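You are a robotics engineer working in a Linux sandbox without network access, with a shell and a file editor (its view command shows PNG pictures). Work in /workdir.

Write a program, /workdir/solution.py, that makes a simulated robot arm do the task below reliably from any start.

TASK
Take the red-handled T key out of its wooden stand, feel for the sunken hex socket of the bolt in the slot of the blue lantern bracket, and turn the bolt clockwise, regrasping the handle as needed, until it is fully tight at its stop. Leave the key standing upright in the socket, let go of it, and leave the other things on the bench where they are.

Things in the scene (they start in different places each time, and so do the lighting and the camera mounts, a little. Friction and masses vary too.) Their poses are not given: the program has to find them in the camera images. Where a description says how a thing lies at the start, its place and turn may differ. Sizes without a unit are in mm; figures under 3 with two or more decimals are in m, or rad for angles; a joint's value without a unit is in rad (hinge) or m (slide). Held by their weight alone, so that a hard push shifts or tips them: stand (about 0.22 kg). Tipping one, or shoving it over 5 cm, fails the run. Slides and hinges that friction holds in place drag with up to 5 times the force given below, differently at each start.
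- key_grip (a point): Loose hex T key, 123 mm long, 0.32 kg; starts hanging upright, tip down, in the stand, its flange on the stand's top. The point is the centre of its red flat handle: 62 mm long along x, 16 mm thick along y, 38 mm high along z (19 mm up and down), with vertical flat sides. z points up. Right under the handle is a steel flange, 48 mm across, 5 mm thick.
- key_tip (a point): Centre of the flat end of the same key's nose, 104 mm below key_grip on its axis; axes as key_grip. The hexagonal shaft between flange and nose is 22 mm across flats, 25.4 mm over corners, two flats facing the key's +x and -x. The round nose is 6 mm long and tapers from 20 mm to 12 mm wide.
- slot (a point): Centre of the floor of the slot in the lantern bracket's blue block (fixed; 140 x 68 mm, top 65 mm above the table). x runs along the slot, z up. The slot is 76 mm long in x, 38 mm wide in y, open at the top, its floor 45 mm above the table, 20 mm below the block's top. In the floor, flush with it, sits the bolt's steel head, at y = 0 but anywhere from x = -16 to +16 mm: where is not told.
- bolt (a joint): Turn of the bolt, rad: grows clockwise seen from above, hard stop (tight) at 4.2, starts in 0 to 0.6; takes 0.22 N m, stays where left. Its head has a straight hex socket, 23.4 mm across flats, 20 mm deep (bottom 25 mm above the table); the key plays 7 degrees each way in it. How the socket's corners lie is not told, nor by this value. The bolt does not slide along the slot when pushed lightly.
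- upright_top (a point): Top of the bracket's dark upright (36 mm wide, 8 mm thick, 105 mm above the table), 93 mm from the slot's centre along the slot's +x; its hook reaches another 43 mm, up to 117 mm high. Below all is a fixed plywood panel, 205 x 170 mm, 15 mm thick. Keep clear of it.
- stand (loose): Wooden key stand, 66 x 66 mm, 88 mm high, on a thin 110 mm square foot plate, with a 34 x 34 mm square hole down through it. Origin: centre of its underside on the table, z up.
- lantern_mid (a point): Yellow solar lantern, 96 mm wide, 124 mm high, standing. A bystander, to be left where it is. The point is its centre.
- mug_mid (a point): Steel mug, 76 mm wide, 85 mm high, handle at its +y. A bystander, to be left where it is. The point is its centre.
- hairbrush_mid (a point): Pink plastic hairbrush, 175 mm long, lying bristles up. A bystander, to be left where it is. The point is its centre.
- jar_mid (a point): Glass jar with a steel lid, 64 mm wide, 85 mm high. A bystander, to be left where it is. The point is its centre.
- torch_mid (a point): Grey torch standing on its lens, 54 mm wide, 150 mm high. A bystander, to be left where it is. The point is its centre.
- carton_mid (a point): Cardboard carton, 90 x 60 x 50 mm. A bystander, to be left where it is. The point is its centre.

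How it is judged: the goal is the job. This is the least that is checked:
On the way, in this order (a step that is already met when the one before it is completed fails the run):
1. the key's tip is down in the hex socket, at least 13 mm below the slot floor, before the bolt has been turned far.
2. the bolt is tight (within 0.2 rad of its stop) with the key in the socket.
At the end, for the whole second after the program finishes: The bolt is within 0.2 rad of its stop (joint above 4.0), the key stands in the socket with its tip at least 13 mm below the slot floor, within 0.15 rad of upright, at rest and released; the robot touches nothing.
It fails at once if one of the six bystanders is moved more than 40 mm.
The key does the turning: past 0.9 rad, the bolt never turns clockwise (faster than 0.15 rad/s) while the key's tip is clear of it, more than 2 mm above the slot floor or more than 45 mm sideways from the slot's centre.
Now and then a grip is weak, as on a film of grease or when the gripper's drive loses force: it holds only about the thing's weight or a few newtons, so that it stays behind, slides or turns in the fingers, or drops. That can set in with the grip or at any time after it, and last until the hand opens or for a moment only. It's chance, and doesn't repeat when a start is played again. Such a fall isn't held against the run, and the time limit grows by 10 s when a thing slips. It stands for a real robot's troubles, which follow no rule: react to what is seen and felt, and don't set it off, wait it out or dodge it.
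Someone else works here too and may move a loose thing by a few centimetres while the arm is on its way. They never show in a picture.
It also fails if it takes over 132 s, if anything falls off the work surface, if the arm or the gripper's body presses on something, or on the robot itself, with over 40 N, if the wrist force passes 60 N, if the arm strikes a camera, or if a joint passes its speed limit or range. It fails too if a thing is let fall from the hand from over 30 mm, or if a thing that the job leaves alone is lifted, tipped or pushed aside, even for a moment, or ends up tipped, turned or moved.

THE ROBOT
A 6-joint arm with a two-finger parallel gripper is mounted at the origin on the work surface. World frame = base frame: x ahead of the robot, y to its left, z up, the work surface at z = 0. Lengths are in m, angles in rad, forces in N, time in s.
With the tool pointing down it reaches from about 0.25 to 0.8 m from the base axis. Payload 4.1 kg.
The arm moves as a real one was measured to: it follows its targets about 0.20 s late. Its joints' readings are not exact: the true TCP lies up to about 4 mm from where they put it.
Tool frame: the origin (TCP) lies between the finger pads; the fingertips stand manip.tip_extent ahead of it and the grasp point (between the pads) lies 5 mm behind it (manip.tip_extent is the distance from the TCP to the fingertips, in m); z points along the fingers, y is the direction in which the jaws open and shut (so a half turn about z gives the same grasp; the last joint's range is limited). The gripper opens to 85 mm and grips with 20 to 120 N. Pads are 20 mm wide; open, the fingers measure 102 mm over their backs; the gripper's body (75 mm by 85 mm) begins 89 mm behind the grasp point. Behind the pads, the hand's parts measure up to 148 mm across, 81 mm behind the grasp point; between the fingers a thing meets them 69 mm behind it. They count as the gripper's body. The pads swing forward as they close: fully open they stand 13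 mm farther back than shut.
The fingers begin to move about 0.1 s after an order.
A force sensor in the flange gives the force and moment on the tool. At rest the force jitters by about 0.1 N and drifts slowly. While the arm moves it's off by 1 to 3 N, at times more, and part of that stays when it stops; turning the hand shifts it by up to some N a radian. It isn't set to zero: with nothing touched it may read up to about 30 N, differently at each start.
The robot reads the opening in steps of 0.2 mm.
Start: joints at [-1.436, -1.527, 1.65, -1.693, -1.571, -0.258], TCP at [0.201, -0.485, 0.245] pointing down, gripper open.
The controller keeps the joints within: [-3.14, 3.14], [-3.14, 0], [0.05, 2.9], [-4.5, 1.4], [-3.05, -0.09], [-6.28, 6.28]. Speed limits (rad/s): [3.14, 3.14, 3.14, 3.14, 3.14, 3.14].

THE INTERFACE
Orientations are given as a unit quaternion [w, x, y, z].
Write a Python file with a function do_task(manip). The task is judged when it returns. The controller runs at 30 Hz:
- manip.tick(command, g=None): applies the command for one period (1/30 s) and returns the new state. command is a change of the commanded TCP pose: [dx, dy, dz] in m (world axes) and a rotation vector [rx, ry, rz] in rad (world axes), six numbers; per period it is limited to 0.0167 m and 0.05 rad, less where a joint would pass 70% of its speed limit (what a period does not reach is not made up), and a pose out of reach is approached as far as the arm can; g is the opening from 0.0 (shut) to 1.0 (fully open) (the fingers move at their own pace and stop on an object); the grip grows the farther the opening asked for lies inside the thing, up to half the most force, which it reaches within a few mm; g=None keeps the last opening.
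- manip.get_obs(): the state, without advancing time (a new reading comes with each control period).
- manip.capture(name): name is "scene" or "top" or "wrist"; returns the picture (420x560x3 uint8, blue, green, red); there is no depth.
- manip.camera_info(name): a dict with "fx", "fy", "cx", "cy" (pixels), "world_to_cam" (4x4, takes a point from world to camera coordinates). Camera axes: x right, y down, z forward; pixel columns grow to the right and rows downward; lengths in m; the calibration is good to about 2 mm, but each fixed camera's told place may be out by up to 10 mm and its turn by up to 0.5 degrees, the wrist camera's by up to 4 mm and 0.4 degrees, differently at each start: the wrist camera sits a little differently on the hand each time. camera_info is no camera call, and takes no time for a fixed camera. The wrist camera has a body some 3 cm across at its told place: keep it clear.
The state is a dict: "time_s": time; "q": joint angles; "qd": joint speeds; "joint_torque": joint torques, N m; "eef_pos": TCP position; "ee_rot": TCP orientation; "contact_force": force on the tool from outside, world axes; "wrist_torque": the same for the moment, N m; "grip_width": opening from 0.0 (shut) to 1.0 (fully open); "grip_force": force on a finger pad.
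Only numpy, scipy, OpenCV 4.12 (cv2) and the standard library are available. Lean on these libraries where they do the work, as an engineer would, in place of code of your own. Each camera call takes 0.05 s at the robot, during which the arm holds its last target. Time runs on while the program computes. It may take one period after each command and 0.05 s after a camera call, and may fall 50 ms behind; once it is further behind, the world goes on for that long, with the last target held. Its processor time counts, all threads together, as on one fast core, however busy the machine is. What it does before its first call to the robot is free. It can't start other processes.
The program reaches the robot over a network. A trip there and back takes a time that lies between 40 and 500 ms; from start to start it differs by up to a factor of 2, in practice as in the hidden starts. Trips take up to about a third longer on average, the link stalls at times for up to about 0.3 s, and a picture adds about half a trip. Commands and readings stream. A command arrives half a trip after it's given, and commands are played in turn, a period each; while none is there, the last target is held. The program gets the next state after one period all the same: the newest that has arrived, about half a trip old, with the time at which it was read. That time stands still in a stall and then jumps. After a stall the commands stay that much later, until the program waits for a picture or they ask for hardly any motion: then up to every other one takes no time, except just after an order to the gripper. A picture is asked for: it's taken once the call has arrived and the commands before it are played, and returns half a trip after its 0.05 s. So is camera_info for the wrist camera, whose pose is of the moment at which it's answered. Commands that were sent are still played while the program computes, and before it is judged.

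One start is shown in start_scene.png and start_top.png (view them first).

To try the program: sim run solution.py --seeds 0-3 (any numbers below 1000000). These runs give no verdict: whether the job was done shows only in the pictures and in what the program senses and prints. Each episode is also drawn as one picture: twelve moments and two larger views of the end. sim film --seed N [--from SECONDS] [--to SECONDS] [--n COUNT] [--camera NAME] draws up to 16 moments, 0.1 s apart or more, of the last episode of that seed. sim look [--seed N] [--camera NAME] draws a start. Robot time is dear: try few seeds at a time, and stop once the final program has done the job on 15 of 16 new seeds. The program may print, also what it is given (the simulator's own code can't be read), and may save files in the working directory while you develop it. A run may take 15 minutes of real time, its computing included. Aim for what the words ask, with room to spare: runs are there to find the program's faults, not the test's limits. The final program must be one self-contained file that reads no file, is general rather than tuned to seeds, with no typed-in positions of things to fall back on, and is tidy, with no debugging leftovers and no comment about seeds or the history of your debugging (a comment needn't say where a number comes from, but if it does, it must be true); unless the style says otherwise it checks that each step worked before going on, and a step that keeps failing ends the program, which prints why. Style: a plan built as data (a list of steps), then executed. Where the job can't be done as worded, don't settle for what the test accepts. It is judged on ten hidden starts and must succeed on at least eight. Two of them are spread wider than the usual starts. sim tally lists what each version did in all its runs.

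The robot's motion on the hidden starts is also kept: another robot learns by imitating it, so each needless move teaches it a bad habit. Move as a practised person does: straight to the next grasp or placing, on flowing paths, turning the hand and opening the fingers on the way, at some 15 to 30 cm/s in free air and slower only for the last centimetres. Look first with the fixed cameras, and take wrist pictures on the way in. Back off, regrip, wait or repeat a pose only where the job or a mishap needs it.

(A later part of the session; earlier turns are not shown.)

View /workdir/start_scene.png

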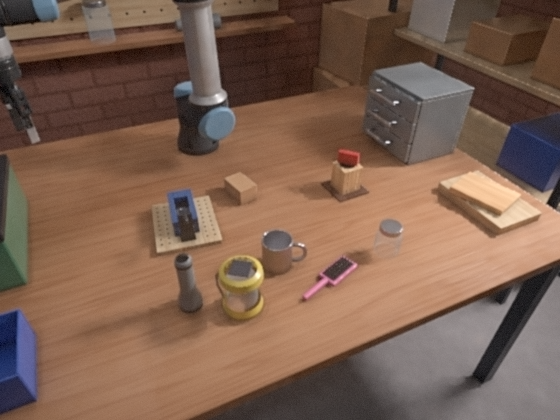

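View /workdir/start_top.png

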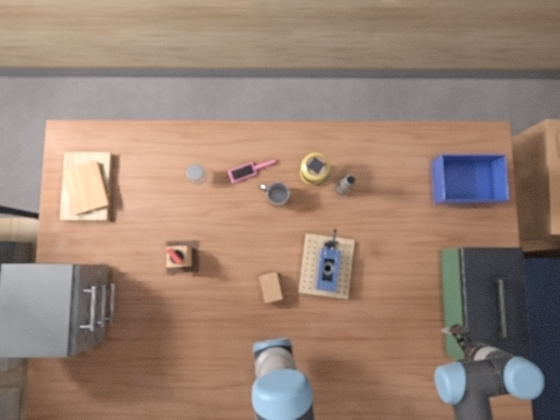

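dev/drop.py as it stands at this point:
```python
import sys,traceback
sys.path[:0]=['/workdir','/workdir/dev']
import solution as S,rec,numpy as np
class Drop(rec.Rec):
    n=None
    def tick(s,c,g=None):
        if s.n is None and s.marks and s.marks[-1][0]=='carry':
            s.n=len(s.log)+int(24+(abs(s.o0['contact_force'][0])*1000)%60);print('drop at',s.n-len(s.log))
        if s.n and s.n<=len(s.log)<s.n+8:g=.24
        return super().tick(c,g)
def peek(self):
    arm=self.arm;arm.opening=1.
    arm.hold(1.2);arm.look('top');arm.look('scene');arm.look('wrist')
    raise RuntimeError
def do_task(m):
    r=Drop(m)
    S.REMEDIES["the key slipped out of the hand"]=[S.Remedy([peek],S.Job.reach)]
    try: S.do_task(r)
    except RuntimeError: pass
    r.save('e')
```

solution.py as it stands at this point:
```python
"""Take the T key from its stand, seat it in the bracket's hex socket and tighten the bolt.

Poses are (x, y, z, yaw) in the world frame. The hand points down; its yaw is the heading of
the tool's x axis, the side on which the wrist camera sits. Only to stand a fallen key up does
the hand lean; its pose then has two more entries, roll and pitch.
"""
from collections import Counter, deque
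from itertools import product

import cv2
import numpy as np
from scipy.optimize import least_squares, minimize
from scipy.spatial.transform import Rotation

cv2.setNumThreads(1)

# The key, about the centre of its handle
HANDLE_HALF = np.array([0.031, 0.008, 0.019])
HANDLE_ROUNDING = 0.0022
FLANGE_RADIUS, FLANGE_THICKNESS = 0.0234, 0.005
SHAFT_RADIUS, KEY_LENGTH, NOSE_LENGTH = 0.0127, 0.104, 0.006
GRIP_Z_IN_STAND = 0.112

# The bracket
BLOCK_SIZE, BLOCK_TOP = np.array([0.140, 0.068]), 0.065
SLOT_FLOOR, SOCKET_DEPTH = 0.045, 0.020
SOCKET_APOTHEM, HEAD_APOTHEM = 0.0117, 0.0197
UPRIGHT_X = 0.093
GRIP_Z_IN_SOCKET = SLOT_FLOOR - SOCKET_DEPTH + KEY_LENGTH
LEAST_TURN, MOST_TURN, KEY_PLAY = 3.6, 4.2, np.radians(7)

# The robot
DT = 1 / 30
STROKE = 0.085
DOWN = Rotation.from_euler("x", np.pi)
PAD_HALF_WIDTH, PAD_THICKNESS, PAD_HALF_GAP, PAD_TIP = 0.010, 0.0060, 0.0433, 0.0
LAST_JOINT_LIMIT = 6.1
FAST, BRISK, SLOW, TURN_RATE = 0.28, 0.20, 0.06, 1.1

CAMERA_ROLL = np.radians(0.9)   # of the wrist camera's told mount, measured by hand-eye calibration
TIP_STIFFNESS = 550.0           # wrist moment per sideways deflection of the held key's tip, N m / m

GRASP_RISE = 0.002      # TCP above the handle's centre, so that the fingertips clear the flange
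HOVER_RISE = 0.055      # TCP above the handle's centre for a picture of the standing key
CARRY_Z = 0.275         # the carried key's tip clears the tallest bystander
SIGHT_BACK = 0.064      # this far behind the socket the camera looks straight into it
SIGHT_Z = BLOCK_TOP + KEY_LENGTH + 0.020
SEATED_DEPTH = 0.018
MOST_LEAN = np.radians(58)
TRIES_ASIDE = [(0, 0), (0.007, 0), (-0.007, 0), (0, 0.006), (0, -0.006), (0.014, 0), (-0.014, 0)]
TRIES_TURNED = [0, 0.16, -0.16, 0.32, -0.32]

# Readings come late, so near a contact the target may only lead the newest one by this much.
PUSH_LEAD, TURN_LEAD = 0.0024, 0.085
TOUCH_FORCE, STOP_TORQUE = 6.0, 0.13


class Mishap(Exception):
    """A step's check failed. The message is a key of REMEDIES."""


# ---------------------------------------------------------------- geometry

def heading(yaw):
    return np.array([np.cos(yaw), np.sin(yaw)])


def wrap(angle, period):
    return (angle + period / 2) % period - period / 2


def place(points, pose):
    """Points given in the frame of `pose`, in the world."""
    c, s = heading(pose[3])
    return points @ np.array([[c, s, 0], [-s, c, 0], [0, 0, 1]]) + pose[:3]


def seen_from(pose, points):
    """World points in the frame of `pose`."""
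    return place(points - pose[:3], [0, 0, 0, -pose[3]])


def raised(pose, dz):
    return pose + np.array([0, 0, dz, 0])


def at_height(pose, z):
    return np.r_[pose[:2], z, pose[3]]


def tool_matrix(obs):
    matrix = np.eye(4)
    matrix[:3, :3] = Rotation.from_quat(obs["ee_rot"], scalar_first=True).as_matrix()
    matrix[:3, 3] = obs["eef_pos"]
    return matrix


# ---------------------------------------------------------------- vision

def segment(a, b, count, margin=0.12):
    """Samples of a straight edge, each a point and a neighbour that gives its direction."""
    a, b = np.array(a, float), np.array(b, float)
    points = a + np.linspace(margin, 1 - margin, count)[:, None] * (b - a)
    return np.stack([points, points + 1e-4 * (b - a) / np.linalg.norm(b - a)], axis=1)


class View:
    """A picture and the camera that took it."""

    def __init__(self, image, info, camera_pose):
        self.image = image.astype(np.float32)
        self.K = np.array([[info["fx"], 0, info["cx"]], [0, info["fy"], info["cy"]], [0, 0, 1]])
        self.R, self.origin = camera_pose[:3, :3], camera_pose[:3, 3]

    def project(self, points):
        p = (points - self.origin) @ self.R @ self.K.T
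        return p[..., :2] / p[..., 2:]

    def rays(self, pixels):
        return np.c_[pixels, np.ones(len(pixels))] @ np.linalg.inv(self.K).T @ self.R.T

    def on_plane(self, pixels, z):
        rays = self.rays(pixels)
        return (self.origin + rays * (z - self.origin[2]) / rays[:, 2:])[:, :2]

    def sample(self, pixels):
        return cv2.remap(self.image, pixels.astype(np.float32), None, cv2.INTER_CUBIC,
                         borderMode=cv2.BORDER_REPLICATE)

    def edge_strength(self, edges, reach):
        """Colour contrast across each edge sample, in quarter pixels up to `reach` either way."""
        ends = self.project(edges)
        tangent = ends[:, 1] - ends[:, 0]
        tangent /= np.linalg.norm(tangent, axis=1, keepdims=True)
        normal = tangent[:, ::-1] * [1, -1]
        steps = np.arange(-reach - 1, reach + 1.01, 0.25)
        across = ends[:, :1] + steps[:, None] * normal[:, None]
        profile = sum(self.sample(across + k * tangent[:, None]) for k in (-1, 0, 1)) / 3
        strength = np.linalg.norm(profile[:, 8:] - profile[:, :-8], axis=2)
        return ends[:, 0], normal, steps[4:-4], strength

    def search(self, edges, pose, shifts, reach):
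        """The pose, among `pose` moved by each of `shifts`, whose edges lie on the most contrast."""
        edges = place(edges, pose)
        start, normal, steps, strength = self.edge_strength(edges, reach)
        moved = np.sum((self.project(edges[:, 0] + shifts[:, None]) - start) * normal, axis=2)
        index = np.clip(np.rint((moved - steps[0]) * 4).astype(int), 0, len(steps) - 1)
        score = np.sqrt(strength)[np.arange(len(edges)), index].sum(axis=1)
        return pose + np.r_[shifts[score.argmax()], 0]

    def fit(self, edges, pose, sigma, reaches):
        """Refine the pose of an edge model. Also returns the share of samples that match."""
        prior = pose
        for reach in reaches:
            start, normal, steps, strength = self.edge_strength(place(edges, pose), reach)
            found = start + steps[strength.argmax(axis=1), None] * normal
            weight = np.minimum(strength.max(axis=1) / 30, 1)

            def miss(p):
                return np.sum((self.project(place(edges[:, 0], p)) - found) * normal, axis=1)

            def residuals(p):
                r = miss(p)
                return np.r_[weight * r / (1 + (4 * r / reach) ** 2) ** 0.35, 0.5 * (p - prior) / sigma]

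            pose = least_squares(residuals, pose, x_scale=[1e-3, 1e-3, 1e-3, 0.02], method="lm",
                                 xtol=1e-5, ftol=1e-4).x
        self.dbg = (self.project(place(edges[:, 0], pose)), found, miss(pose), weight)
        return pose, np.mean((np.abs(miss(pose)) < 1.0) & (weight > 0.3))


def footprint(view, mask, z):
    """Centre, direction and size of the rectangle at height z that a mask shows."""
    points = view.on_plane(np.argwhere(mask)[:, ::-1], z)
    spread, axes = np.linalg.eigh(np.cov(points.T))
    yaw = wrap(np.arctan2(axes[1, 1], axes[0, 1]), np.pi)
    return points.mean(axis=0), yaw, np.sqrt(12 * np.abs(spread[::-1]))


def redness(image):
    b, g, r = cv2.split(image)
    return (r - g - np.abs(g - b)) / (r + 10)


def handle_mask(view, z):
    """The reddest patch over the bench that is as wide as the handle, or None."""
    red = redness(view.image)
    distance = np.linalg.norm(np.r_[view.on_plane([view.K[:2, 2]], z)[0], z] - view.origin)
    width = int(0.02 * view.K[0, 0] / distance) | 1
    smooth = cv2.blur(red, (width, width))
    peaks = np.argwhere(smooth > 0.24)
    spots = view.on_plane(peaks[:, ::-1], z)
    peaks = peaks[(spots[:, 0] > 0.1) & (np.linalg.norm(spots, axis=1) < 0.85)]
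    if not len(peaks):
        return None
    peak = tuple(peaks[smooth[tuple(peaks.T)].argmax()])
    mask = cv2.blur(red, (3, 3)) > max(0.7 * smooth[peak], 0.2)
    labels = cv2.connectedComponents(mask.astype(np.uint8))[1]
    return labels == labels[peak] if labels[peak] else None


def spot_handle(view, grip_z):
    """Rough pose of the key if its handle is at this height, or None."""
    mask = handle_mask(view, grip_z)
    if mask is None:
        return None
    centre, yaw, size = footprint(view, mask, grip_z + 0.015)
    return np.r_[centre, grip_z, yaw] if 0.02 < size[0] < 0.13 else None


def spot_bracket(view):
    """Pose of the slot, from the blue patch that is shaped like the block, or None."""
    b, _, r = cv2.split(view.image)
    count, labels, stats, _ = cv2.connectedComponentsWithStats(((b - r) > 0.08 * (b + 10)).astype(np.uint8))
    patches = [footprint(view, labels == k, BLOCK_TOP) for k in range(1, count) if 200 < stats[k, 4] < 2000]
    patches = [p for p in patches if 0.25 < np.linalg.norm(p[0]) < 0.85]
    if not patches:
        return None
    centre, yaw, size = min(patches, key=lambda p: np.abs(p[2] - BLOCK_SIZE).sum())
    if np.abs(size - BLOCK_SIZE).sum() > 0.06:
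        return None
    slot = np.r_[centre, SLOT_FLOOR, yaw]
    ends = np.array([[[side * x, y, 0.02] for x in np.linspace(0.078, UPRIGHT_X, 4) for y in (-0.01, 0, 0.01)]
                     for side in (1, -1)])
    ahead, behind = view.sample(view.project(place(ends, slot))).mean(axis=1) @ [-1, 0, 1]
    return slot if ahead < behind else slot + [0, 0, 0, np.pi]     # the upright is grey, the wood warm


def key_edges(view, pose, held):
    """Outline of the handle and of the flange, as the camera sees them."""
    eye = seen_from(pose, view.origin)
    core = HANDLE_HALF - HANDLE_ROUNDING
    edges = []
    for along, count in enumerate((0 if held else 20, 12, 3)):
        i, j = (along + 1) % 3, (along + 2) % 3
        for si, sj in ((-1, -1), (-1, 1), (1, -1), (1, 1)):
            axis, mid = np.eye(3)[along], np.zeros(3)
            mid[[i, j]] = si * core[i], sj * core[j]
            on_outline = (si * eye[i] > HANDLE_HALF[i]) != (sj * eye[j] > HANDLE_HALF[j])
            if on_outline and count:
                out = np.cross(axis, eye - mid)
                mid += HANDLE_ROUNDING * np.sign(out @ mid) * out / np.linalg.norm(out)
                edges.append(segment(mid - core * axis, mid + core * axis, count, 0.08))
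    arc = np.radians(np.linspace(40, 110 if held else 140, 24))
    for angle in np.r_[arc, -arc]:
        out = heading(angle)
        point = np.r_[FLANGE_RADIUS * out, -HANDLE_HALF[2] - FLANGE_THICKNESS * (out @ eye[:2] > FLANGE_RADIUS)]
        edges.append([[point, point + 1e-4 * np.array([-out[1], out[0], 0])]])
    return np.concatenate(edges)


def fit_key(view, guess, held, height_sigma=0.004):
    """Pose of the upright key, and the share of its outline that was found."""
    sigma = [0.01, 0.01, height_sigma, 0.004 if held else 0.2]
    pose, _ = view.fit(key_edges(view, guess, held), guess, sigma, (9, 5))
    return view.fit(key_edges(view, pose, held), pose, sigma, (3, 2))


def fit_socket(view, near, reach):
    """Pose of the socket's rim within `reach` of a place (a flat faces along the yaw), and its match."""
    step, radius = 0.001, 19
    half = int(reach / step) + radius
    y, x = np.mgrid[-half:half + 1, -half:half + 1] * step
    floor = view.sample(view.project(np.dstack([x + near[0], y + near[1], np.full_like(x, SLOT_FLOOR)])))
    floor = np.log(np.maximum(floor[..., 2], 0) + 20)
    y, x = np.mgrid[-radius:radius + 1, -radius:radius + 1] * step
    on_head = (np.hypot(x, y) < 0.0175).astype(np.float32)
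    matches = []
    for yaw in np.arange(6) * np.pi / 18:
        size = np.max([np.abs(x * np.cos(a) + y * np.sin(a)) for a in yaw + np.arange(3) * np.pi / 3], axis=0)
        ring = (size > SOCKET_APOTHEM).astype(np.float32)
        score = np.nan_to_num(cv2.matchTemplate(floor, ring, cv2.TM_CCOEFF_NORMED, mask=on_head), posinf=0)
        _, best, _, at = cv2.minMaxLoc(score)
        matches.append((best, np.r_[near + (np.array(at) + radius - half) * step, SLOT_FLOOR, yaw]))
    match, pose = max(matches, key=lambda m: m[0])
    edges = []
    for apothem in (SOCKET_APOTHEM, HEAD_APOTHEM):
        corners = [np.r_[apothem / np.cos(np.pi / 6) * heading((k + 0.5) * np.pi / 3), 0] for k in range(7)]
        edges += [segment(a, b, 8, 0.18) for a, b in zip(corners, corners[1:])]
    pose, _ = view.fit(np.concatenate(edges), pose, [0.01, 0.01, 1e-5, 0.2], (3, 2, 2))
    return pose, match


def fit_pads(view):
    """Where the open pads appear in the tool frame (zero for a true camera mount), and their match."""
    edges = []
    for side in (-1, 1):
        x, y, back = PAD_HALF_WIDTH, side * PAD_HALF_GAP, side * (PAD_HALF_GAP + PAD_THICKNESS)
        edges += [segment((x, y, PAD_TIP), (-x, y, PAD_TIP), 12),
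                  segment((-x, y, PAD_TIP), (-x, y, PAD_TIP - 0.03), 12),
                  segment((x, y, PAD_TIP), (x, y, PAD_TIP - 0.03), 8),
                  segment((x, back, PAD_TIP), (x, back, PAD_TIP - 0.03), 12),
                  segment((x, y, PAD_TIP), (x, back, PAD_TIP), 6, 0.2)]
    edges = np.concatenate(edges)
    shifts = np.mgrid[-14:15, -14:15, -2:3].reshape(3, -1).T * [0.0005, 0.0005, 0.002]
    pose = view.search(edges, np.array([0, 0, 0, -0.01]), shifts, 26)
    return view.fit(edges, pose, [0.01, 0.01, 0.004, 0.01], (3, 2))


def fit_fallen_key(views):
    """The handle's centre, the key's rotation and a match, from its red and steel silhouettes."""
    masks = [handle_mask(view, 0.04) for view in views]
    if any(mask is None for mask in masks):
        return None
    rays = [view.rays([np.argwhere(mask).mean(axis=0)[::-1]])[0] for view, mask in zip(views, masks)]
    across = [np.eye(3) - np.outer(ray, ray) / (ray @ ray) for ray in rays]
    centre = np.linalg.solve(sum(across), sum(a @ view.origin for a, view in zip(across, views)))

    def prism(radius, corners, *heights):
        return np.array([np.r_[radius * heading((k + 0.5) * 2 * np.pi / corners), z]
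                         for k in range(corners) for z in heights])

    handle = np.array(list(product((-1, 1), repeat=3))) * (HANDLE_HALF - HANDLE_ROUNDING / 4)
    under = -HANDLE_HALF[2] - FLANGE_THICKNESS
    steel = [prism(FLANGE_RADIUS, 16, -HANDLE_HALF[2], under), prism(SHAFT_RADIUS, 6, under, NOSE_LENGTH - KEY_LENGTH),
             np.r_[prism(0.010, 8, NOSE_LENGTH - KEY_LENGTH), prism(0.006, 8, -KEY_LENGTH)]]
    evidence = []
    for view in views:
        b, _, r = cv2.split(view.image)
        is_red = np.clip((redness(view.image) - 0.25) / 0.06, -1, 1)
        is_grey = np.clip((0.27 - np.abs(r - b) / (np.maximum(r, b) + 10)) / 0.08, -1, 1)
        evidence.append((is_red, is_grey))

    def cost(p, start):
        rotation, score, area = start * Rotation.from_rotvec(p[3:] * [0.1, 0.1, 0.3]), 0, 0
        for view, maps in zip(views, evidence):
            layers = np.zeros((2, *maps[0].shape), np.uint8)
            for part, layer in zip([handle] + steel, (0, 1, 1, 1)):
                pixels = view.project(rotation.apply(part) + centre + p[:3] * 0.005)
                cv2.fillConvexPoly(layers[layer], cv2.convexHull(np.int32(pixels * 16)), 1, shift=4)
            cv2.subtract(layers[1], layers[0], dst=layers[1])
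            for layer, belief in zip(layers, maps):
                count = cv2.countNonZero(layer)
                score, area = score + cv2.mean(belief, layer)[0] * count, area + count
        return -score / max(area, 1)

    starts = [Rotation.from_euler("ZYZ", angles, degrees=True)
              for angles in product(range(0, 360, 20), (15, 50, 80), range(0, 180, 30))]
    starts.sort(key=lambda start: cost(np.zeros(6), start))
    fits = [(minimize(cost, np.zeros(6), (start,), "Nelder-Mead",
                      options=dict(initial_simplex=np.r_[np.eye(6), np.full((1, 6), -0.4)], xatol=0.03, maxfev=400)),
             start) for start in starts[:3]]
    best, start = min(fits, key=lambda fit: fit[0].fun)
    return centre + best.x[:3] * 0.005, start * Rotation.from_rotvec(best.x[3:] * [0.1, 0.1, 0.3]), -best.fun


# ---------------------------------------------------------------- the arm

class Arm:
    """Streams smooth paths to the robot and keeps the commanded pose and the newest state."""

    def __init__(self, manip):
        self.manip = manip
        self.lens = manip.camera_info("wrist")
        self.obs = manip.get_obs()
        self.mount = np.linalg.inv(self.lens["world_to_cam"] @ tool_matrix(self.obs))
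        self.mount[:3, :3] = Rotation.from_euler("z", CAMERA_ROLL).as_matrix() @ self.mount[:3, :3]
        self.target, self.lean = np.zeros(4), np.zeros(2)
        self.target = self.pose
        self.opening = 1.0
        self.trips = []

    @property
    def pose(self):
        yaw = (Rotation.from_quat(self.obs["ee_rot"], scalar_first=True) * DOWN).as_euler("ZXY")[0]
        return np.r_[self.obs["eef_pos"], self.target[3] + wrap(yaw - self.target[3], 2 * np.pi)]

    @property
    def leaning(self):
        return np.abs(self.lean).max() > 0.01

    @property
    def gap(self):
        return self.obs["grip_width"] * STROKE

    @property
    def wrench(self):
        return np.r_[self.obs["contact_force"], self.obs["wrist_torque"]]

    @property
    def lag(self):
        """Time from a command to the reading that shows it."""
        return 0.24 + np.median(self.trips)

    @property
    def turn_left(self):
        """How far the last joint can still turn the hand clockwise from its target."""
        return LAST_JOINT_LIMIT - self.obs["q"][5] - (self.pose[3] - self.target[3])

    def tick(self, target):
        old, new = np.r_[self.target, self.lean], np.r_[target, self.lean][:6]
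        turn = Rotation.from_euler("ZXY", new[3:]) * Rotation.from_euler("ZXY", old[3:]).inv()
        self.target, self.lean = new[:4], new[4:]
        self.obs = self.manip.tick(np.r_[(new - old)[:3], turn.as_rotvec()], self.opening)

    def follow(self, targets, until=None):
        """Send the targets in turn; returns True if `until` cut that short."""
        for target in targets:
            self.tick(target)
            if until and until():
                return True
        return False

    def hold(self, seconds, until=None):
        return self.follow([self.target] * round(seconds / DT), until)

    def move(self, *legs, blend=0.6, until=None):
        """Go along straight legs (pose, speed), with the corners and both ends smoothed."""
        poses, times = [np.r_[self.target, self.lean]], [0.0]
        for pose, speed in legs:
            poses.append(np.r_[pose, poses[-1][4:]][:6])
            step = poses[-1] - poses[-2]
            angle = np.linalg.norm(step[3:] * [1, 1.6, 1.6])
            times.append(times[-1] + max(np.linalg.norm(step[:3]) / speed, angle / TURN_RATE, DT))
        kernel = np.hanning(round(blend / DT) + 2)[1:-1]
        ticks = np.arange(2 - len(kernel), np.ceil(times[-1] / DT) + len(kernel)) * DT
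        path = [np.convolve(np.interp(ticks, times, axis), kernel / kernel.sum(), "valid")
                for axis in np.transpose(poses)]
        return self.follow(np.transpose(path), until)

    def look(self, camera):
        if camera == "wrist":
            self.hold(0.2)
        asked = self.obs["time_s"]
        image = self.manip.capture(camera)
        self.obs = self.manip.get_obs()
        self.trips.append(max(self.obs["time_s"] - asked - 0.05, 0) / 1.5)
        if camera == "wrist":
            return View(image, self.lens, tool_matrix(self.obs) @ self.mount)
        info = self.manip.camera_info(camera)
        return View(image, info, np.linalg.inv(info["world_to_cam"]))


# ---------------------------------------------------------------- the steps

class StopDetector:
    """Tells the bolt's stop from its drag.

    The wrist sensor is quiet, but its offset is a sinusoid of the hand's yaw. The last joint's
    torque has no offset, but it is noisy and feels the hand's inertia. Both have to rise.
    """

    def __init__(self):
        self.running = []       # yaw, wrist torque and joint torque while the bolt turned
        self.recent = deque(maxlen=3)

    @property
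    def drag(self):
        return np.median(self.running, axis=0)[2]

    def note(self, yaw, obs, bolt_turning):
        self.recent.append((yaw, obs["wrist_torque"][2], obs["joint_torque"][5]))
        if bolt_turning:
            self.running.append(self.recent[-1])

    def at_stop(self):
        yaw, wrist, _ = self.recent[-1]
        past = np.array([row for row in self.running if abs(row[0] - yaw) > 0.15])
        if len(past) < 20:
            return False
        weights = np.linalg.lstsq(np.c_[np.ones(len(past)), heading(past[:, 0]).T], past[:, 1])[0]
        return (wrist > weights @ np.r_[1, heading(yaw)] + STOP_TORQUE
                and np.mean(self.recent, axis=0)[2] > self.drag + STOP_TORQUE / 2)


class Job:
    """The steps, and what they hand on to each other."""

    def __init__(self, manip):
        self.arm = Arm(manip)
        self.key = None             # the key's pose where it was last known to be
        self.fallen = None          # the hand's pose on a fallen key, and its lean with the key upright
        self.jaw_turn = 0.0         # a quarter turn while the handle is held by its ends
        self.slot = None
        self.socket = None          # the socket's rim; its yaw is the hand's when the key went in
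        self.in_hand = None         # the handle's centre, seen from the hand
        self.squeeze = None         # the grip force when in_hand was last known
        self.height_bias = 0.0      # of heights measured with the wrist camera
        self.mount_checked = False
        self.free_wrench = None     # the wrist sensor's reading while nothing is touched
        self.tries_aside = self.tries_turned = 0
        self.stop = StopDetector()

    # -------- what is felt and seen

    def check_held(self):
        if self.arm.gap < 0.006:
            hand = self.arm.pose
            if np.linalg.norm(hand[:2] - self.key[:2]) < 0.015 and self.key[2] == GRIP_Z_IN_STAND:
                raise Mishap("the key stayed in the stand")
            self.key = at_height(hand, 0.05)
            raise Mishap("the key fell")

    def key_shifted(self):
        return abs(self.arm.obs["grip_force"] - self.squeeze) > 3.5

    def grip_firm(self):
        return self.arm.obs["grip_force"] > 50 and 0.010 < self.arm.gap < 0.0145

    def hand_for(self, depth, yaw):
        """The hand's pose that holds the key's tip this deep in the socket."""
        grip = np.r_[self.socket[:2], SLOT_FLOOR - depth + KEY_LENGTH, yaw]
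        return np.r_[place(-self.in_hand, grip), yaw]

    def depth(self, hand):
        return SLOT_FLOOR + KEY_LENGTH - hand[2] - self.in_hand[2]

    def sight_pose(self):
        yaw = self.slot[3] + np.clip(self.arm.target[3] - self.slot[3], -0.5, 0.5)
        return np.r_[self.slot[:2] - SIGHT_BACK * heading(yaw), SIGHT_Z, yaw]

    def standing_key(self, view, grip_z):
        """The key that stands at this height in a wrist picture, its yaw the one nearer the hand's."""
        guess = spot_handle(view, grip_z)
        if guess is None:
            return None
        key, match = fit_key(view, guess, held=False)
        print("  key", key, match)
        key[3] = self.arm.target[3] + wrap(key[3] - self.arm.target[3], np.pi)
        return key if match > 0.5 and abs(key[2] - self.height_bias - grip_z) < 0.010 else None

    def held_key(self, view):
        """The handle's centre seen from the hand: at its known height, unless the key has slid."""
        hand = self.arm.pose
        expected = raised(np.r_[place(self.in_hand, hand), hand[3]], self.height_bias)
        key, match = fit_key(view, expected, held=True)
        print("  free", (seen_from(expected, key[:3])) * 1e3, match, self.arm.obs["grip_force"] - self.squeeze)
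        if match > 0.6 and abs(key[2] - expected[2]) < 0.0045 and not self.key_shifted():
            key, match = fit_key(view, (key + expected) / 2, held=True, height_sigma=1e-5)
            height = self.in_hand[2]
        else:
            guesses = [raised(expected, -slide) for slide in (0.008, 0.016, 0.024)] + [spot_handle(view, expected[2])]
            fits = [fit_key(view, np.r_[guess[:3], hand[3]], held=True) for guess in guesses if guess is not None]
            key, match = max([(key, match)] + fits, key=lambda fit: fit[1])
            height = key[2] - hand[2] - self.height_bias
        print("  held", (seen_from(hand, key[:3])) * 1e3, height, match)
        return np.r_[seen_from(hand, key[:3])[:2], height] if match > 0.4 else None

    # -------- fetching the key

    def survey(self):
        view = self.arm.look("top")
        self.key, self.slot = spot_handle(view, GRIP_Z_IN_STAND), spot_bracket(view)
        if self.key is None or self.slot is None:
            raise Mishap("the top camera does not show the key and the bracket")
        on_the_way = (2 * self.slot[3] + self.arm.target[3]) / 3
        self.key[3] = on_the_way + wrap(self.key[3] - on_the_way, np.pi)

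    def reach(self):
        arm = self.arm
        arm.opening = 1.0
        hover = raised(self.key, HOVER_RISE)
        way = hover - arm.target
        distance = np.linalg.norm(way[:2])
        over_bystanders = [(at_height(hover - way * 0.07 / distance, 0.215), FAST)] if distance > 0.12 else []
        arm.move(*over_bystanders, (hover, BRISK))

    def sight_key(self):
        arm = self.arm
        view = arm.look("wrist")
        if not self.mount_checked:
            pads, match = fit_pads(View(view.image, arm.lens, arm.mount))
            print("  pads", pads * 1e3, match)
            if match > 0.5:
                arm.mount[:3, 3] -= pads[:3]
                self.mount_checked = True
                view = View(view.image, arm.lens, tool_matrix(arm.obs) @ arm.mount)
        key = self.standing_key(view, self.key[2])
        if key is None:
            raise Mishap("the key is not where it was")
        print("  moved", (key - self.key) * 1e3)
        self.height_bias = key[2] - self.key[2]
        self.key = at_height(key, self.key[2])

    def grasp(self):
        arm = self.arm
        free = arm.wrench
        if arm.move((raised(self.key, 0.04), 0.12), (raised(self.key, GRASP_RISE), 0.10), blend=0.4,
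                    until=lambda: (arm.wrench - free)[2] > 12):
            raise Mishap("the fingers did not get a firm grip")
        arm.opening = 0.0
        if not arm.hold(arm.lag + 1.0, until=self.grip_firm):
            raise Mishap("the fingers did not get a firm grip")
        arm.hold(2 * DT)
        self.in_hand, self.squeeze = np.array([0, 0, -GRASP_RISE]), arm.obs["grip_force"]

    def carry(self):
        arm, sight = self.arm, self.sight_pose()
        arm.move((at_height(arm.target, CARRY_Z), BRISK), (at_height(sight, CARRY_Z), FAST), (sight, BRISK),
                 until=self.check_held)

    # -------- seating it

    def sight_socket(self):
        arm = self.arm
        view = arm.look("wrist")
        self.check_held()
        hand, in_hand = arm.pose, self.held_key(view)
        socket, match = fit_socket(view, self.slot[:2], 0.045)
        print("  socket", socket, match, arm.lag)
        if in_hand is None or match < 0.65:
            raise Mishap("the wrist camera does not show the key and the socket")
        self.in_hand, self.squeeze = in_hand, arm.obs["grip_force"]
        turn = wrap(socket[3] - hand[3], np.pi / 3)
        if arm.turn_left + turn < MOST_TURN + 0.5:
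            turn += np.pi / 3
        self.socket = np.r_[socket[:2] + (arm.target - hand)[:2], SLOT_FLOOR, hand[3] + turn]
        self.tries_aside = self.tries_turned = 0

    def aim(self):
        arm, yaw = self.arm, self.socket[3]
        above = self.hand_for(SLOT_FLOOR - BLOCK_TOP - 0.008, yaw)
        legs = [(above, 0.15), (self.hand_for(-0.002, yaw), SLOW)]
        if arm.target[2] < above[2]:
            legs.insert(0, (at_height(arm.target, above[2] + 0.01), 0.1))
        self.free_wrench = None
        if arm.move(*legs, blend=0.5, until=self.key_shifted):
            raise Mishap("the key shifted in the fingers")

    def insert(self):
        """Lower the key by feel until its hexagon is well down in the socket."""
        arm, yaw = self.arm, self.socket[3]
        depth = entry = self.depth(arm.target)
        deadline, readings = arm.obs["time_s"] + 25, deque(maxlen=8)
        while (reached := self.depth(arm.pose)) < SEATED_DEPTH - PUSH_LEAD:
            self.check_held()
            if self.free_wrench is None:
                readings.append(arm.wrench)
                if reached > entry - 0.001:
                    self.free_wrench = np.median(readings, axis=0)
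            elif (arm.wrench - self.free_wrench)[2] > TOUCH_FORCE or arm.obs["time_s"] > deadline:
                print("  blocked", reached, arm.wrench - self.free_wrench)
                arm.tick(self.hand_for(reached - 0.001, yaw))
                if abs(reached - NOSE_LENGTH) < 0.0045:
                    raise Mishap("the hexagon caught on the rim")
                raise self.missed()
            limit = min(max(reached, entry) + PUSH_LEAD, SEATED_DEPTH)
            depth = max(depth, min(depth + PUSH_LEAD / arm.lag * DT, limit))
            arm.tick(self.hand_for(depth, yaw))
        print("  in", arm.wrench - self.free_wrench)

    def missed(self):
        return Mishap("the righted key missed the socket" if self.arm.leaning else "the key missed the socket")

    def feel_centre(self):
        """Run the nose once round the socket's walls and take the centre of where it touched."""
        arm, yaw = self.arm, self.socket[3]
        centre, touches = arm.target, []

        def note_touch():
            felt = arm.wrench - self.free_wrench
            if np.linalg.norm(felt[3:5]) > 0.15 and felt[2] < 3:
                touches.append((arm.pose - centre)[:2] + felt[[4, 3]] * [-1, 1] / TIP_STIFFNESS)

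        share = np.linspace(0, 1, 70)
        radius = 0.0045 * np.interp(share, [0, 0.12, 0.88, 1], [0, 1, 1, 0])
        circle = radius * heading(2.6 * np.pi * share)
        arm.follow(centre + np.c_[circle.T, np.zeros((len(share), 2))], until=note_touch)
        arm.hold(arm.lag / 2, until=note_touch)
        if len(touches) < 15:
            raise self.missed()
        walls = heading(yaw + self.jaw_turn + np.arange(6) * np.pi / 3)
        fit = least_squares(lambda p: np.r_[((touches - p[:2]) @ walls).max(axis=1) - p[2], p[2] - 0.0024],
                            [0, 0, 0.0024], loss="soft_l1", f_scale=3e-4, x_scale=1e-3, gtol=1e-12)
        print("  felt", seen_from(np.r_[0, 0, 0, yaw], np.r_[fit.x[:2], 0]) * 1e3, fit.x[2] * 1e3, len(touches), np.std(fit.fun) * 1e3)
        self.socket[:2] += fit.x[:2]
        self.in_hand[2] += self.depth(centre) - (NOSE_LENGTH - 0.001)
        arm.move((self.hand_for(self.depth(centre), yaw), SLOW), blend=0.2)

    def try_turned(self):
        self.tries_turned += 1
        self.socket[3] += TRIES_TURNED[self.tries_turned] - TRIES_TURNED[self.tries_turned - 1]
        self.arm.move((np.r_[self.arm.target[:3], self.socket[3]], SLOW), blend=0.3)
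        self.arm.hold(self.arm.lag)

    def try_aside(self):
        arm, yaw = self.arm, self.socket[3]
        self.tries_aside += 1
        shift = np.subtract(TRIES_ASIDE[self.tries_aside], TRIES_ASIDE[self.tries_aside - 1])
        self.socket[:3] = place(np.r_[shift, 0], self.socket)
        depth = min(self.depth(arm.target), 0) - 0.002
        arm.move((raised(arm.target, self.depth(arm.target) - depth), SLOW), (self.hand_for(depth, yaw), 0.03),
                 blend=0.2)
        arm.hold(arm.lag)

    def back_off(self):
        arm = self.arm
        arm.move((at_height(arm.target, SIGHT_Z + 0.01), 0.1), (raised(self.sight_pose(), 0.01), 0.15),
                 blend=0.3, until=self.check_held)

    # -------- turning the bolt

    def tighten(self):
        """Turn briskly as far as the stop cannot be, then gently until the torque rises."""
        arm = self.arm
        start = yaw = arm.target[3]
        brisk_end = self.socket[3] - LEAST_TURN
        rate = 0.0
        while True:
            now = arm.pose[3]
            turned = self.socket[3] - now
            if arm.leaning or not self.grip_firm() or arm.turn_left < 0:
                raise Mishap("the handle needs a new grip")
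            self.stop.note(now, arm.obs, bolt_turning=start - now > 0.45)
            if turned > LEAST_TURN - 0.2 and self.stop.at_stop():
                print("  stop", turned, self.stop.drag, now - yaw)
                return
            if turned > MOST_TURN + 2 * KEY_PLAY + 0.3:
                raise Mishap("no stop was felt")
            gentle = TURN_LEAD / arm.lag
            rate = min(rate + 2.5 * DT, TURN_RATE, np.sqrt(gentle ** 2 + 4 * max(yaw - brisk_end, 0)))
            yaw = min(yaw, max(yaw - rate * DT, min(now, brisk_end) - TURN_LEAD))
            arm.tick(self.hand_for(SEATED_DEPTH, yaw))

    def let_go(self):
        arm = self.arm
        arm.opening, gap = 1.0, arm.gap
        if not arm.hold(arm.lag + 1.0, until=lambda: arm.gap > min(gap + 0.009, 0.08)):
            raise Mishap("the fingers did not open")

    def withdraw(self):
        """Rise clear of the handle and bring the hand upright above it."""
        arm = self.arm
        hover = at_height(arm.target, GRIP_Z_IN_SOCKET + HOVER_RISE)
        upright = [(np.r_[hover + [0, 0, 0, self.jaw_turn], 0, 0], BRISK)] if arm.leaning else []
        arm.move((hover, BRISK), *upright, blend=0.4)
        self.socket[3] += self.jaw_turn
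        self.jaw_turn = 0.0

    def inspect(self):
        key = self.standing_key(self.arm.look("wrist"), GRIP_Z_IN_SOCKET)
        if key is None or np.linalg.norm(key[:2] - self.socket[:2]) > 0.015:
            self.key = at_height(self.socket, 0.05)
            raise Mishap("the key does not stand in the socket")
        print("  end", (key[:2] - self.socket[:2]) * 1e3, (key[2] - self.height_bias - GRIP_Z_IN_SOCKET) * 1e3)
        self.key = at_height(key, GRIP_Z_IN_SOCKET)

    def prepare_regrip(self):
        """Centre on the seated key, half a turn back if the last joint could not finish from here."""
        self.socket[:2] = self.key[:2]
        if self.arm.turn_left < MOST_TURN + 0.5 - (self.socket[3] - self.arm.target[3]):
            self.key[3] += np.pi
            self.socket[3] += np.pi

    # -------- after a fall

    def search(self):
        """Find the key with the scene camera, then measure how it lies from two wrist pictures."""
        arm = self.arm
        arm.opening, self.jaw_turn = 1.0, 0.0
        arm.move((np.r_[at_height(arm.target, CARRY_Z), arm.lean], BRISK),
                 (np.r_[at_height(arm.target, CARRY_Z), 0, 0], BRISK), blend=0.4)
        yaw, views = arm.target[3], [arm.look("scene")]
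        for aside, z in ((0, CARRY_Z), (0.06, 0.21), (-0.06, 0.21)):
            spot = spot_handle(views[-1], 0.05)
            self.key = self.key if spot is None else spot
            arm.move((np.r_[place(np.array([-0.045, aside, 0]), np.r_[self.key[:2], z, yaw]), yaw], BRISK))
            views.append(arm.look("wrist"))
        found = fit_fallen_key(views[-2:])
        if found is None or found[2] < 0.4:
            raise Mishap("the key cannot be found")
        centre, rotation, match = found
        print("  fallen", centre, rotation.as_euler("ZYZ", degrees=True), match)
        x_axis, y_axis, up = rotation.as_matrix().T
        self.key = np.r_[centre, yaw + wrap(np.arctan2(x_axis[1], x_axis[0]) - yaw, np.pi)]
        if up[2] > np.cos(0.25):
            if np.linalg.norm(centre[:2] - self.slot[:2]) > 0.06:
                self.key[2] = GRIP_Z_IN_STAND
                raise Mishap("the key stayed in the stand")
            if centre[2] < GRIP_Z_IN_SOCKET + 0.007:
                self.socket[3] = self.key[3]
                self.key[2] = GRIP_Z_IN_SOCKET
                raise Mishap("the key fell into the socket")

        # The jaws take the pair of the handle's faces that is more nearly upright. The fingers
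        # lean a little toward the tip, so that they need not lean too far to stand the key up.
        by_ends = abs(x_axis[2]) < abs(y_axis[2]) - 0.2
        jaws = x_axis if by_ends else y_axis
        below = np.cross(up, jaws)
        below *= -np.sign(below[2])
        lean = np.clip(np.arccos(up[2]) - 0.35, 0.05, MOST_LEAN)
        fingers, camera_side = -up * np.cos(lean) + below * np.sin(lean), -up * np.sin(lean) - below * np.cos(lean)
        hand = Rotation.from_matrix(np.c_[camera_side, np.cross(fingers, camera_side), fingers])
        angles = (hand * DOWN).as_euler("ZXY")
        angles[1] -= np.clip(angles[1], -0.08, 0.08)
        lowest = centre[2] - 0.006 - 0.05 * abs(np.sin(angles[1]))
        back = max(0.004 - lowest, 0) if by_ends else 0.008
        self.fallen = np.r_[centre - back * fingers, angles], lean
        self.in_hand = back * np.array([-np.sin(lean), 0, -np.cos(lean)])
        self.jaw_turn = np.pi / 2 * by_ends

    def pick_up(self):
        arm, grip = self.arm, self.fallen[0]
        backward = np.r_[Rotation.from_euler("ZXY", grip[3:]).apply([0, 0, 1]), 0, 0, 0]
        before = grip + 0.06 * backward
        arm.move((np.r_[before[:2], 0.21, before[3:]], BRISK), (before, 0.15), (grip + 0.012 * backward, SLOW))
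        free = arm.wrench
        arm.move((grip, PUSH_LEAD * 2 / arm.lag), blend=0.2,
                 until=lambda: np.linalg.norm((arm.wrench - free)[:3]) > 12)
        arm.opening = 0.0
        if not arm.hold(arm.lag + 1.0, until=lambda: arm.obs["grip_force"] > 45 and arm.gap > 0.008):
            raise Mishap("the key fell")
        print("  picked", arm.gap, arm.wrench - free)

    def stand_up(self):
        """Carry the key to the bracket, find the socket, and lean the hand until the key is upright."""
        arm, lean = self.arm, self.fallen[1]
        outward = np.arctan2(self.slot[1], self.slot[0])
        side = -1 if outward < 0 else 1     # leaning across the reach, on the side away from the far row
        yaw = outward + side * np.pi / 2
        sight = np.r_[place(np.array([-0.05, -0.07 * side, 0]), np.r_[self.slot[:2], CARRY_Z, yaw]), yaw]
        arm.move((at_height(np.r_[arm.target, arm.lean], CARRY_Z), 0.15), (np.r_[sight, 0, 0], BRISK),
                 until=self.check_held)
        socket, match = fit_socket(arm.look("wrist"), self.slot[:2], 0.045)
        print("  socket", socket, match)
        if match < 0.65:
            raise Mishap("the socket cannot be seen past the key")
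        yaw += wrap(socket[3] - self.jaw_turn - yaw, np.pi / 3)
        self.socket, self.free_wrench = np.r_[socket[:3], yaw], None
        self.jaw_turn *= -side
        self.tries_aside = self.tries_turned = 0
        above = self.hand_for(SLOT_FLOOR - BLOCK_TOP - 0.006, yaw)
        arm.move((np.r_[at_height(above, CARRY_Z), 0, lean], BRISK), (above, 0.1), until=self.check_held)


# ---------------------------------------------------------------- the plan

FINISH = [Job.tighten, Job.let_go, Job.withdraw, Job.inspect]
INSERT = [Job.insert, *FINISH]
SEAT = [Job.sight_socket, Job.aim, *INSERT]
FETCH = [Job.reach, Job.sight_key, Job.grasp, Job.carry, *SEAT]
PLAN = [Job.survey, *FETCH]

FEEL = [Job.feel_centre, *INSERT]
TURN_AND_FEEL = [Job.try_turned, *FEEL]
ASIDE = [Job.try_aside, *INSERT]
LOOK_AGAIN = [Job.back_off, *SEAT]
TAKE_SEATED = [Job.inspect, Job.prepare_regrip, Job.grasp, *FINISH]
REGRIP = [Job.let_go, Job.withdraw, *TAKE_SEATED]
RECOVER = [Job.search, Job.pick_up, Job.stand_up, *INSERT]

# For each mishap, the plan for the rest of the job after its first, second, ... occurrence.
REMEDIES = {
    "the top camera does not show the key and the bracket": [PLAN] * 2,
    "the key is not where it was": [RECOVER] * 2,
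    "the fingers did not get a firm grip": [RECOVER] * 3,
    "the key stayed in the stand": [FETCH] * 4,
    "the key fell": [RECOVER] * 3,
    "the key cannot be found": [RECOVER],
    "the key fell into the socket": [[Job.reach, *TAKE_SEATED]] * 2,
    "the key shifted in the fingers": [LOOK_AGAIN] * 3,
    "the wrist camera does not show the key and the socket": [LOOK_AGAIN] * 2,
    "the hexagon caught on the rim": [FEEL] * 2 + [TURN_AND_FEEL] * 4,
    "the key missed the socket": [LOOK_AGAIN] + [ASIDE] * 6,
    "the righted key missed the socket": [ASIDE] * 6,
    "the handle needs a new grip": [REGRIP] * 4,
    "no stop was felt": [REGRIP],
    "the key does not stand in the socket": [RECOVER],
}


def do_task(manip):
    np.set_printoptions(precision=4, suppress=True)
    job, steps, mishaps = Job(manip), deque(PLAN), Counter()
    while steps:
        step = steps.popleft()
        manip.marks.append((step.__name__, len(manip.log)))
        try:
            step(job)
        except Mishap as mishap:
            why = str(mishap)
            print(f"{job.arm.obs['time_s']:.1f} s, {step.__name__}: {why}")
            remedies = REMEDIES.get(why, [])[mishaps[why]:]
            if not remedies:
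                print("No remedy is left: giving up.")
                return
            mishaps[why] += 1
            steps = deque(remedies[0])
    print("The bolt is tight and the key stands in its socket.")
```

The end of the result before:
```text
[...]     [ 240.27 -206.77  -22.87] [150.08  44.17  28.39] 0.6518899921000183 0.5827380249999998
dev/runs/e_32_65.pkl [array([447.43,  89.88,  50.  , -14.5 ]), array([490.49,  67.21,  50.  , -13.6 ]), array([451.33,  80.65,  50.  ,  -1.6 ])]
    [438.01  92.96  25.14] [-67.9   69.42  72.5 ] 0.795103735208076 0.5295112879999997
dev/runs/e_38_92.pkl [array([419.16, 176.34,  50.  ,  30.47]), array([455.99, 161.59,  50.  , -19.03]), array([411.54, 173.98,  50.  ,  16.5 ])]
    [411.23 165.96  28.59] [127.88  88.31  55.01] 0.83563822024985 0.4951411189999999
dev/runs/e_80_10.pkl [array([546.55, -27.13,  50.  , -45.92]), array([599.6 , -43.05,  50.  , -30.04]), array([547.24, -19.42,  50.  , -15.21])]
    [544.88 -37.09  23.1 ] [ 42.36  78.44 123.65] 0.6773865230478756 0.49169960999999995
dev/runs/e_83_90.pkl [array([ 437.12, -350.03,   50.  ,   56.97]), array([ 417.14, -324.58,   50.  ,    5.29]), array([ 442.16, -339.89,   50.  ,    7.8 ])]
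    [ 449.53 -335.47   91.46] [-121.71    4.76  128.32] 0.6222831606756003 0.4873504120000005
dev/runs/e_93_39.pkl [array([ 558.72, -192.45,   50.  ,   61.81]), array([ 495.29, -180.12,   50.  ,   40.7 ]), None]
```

```bash
cd /workdir; python3 - <<'E'
s=open('solution.py').read()
def rep(a,b):
    global s
    assert s.count(a)==1,a
    s=s.replace(a,b)
rep('''        side = -1 if outward < 0 else 1     # leaning across the reach, on the side away from the far row
        yaw = outward + side * np.pi / 2
''','''        side = 1 if outward < 0 else -1     # the wrist goes across the reach, toward the bench's middle
        yaw = outward / 2 + side * np.pi / 2
''')
rep('''(grip + 0.012 * backward, SLOW))
        free = arm.wrench
        arm.move((grip, PUSH_LEAD * 2 / arm.lag), blend=0.2,
                 until=lambda: np.linalg.norm((arm.wrench - free)[:3]) > 12)
''','''(grip + 0.02 * backward, SLOW))
        free = arm.wrench
        if arm.move((grip, PUSH_LEAD / arm.lag), blend=0.2, until=lambda: np.linalg.norm((arm.wrench - free)[:3]) > 8):
            arm.tick(np.r_[arm.pose[:3], grip[3:]] + 0.002 * backward)
''')
open('solution.py','w').write(s)
E
cat > dev/drop.py <<'E'
import sys,traceback
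sys.path[:0]=['/workdir','/workdir/dev']
import solution as S,rec,numpy as np
class Drop(rec.Rec):
    n=None
    def tick(s,c,g=None):
        if s.n is None and s.marks and s.marks[-1][0]=='carry':
            s.n=len(s.log)+int(36+(abs(s.o0['contact_force'][0])*1000)%40);print('drop at',s.n-len(s.log))
        if s.n and s.n<=len(s.log)<s.n+8:g=.24
        return super().tick(c,g)
def do_task(m):
    r=Drop(m)
    try: S.do_task(r)
    except Exception: traceback.print_exc(file=sys.stdout)
    r.save('f')
E
sim run dev/drop.py --seeds 15-18
```

```text
seed 15: stopped at 20.47 s: the arm or the gripper's body pressed on something with over 40 N (20.47 s, 0.51 s of it while the program computed)
  peaks (forces smoothed over 0.04 s; joint_speed as a share of its limit): {'wrist_N': 6.78, 'joint_speed': 0.31}
  printed:
      pads [ 0.417  -4.6931 -2.9038 12.1036] 0.82
      key [0.3748 0.2519 0.1127 0.0589] 0.7796610169491526
      moved [  6.141    1.322    0.6968 -37.9517]
    drop at 69
    10.2 s, carry: the key fell
      fallen [ 0.3732 -0.1568  0.0168] [-156.6767   82.5241   38.4429] 0.8791670934351048
seed 16: ran (126.43 s, 1.07 s of it while the program computed)
  peaks (forces smoothed over 0.04 s; joint_speed as a share of its limit): {'wrist_N': 15.85, 'joint_speed': 0.66}
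  printed:
      pads [-2.0817 -1.7533 -0.9151 16.5333] 0.58
      key [ 0.4595 -0.3324  0.1135  0.1509] 0.8813559322033898
      moved [ 11.761    1.7271   1.5162 -49.8713]
    drop at 61
    9.1 s, carry: the key fell
      fallen [ 0.5977 -0.0149  0.0238] [ 63.3923  55.1098 103.4111] 0.6784287126686469
      picked 0.05766165105386417 [ 0.6977 -2.6409 10.0386 -1.399   0.4724  0.1539]
      socket [0.553  0.1779 0.045  0.8335] 0.8755449056625366
      blocked -0.005101782454821013 [-0.7263 -0.7096  6.2774  0.6552  0.0491  0.0668]
    42.3 s, insert: the righted key missed the socket
      in [-1.5505 -7.0318  5.3506 -1.3063  0.1473 -0.0195]
    51.4 s, tighten: the handle needs a new grip
    55.2 s, inspect: the key does not stand in the socket
      fallen [0.4256 0.077  0.0164] [164.1639  79.2805  82.1658] 0.8158065567110926
      picked 0.05859923887587822 [-4.6965  3.3069 13.2294  0.5659 -0.2463  0.3271]
      socket [0.5532 0.178  0.045  0.8279] 0.8671137690544128
      blocked 0.002502905095603941 [-0.7018  1.122   6.9216  1.7555 -0.0691  0.2808]
    89.7 s, insert: the hexagon caught on the rim
      felt [-0.7946 -0.9101  0.    ] 3.2594884236498034 26 0.8128023674324898
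      blocked 0.006116472199434615 [-0.586   0.6938  6.4153  1.6297 -0.1453  0.1793]
    93.6 s, insert: the hexagon caught on the rim
      felt [ 0.0436 -0.7594  0.    ] 3.0197738572069657 24 0.562428127237319
      blocked 0.006008328471923392 [-0.9707  0.6903  7.3191  1.7926 -0.1723  0.1841]
    97.4 s, insert: the hexagon caught on the rim
      felt [-0.9146 -0.4765  0.    ] 3.054921295387981 80 1.138722400903581
      blocked 0.011672427890703881 [ 1.0897  2.4915  6.3796  2.0335 -0.6326 -0.2336]
    104.1 s, insert: the righted key missed the socket
      blocked 0.006157633549102172 [-0.0066  5.1024  6.0956  2.5727 -0.3728  0.0581]
    108.7 s, insert: the hexagon caught on the rim
      felt [-1.1165 -2.3902  0.    ] 3.2692987883480864 80 1.0722334622248584
      blocked 0.005512215759045726 [ 0.7372  1.6278  6.6313  1.929  -0.4222  0.0248]
    113.8 s, insert: the hexagon caught on the rim
      felt [-1.3831  0.133   0.    ] 2.8216179473916925 80 1.0691624378845253
      blocked 0.006543064710042341 [-0.3186 -0.0973  6.0253  1.3418 -0.2502  0.1944]
    119.2 s, insert: the hexagon caught on the rim
      felt [4.3289 1.2626 0.    ] 6.179133916841998 80 1.510920690105883
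      blocked 0.005409828650918598 [-1.0397  7.1734  6.4844  3.2706 -0.0295  1.0427]
    124.6 s, insert: the hexagon caught on the rim
    No remedy is left: giving up.
    /workdir/dev/runs/f_83_90.pkl
seed 17: ran (78.43 s, 0.55 s of it while the program computed)
  peaks (forces smoothed over 0.04 s; joint_speed as a share of its limit): {'wrist_N': 12.21, 'joint_speed': 0.64}
  printed:
      pads [ 2.1569 -1.2976 -3.035  19.0302] 0.83
      key [ 0.4869  0.2193  0.1112 -0.2922] 0.8135593220338984
      moved [13.5611 -4.4947 -0.7524 -2.5074]
    drop at 42
    9.0 s, carry: the key fell
      fallen [0.5494 0.0098 0.0172] [-56.1725  76.1622  86.3575] 0.7473971736427262
      picked 0.05641153395784543 [-0.3042  1.7237  9.4586  1.2842  0.6538 -0.0754]
      socket [ 0.5211 -0.1759  0.045   0.2179] 0.8914873003959656
      blocked -0.014572794900110458 [-1.7541 -0.0869  6.7229 -1.4393 -0.0253 -0.2581]
    36.0 s, insert: the righted key missed the socket
      blocked -0.015189467183442024 [-1.827   0.7045  6.2482 -1.2586 -0.0261 -0.2242]
    38.1 s, insert: the righted key missed the socket
      blocked 0.005532400381854791 [-1.198  -0.45    6.797  -1.5107 -0.0478 -0.253 ]
    45.4 s, insert: the hexagon caught on the rim
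      felt [-0.8427  1.0878  0.    ] 3.104490345938741 36 0.9605844919887838
      blocked 0.006267147167229726 [-0.7025  0.423   6.1282 -1.3301 -0.1707 -0.1083]
    49.1 s, insert: the hexagon caught on the rim
      felt [-2.482   0.5412  0.    ] 4.275188752876009 42 0.6689722400790198
      blocked 0.011376158922440618 [-0.553  -0.6774  6.5221 -1.5844 -0.2138 -0.1185]
    53.9 s, insert: the righted key missed the socket
      blocked 0.005096536520163532 [-1.4217 -0.7357  6.491  -1.5761 -0.0016 -0.3088]
    57.6 s, insert: the hexagon caught on the rim
      felt [-1.2977  1.674   0.    ] 3.1642526918407263 78 1.1033330101697814
      blocked 0.005960085580385489 [-0.6974  0.775   6.4443 -1.4538  0.0129 -0.2255]
    62.1 s, insert: the hexagon caught on the rim
      felt [-1.077   0.0052  0.    ] 3.3349292961819508 78 1.0574440290744633
      blocked 0.006316940729961302 [-0.784   0.7995  6.4512 -1.2739 -0.2181 -0.0584]
    66.8 s, insert: the hexagon caught on the rim
      felt [-0.6852  1.9423  0.    ] 3.6295739370546776 78 1.335438340992029
      blocked 0.005570004742535768 [ 0.4316  0.869   6.6448 -1.7048 -0.1593 -0.1441]
    71.7 s, insert: the hexagon caught on the rim
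      felt [ 0.1036 -0.5647  0.    ] 3.6477931713828853 78 1.3845387323069465
      blocked 0.00668715997039226 [-1.4004  0.107   6.1843 -1.1915 -0.3904  0.0827]
    76.8 s, insert: the hexagon caught on the rim
    No remedy is left: giving up.
    /workdir/dev/runs/f_188_65.pkl
seed 18: ran (52.31 s, 0.52 s of it while the program computed)
  peaks (forces smoothed over 0.04 s; joint_speed as a share of its limit): {'wrist_N': 36.62, 'joint_speed': 0.5}
  printed:
      pads [-1.922  -0.2922 -3.7998 16.17  ] 0.68
      key [ 0.364  -0.3136  0.1106  0.0592] 0.8559322033898306
      moved [ -3.4589 -11.8876  -1.3671 -64.3451]
    drop at 49
    7.9 s, carry: the key fell
      fallen [ 0.4795 -0.0552  0.0182] [ 52.4075  77.6663 132.1155] 0.7635118234927284
      picked 0.014532611241217798 [ 3.7193 -1.7198 15.4259 -3.8996 -1.9726  0.8089]
      socket [0.5908 0.184  0.045  0.12  ] 0.8558816313743591
      blocked -0.005500543794136613 [ 1.0064 -0.7116  6.0609  0.9693  0.8845  0.1345]
    36.1 s, insert: the righted key missed the socket
      blocked 0.0005042975685465032 [-0.7015 -2.9337  6.0495  0.4899  1.1755  0.6583]
    39.9 s, insert: the righted key missed the socket
      blocked -0.002812675528653357 [ 5.7203 -5.6954  7.5262  0.1842 -0.0676 -0.1878]
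    41.1 s, insert: the righted key missed the socket
      blocked -0.002132793959554984 [-2.0175 -4.3381  6.0324  0.0273  1.5279  1.1667]
    43.7 s, insert: the righted key missed the socket
      blocked -0.0016395882807350428 [ 4.1619  1.0136  6.9208  1.5331 -0.0102 -0.9057]
    46.4 s, insert: the righted key missed the socket
      blocked -0.004284772980596179 [-4.5833  5.7399  6.0835  2.625   2.2305  0.1612]
    48.4 s, insert: the righted key missed the socket
      blocked -0.0069674924137555485 [ 0.1554 -4.9123  6.5114 -0.1518  1.0897  1.0105]
    50.7 s, insert: the righted key missed the socket
    No remedy is left: giving up.
    /workdir/dev/runs/f_80_10.pkl
seed 15 drawn, picture: /workdir/pics/film_39_15.png
seed 16 drawn, picture: /workdir/pics/film_39_16.png
seed 17 drawn, picture: /workdir/pics/film_39_17.png
seed 18 drawn, picture: /workdir/pics/film_39_18.png
4 run
```

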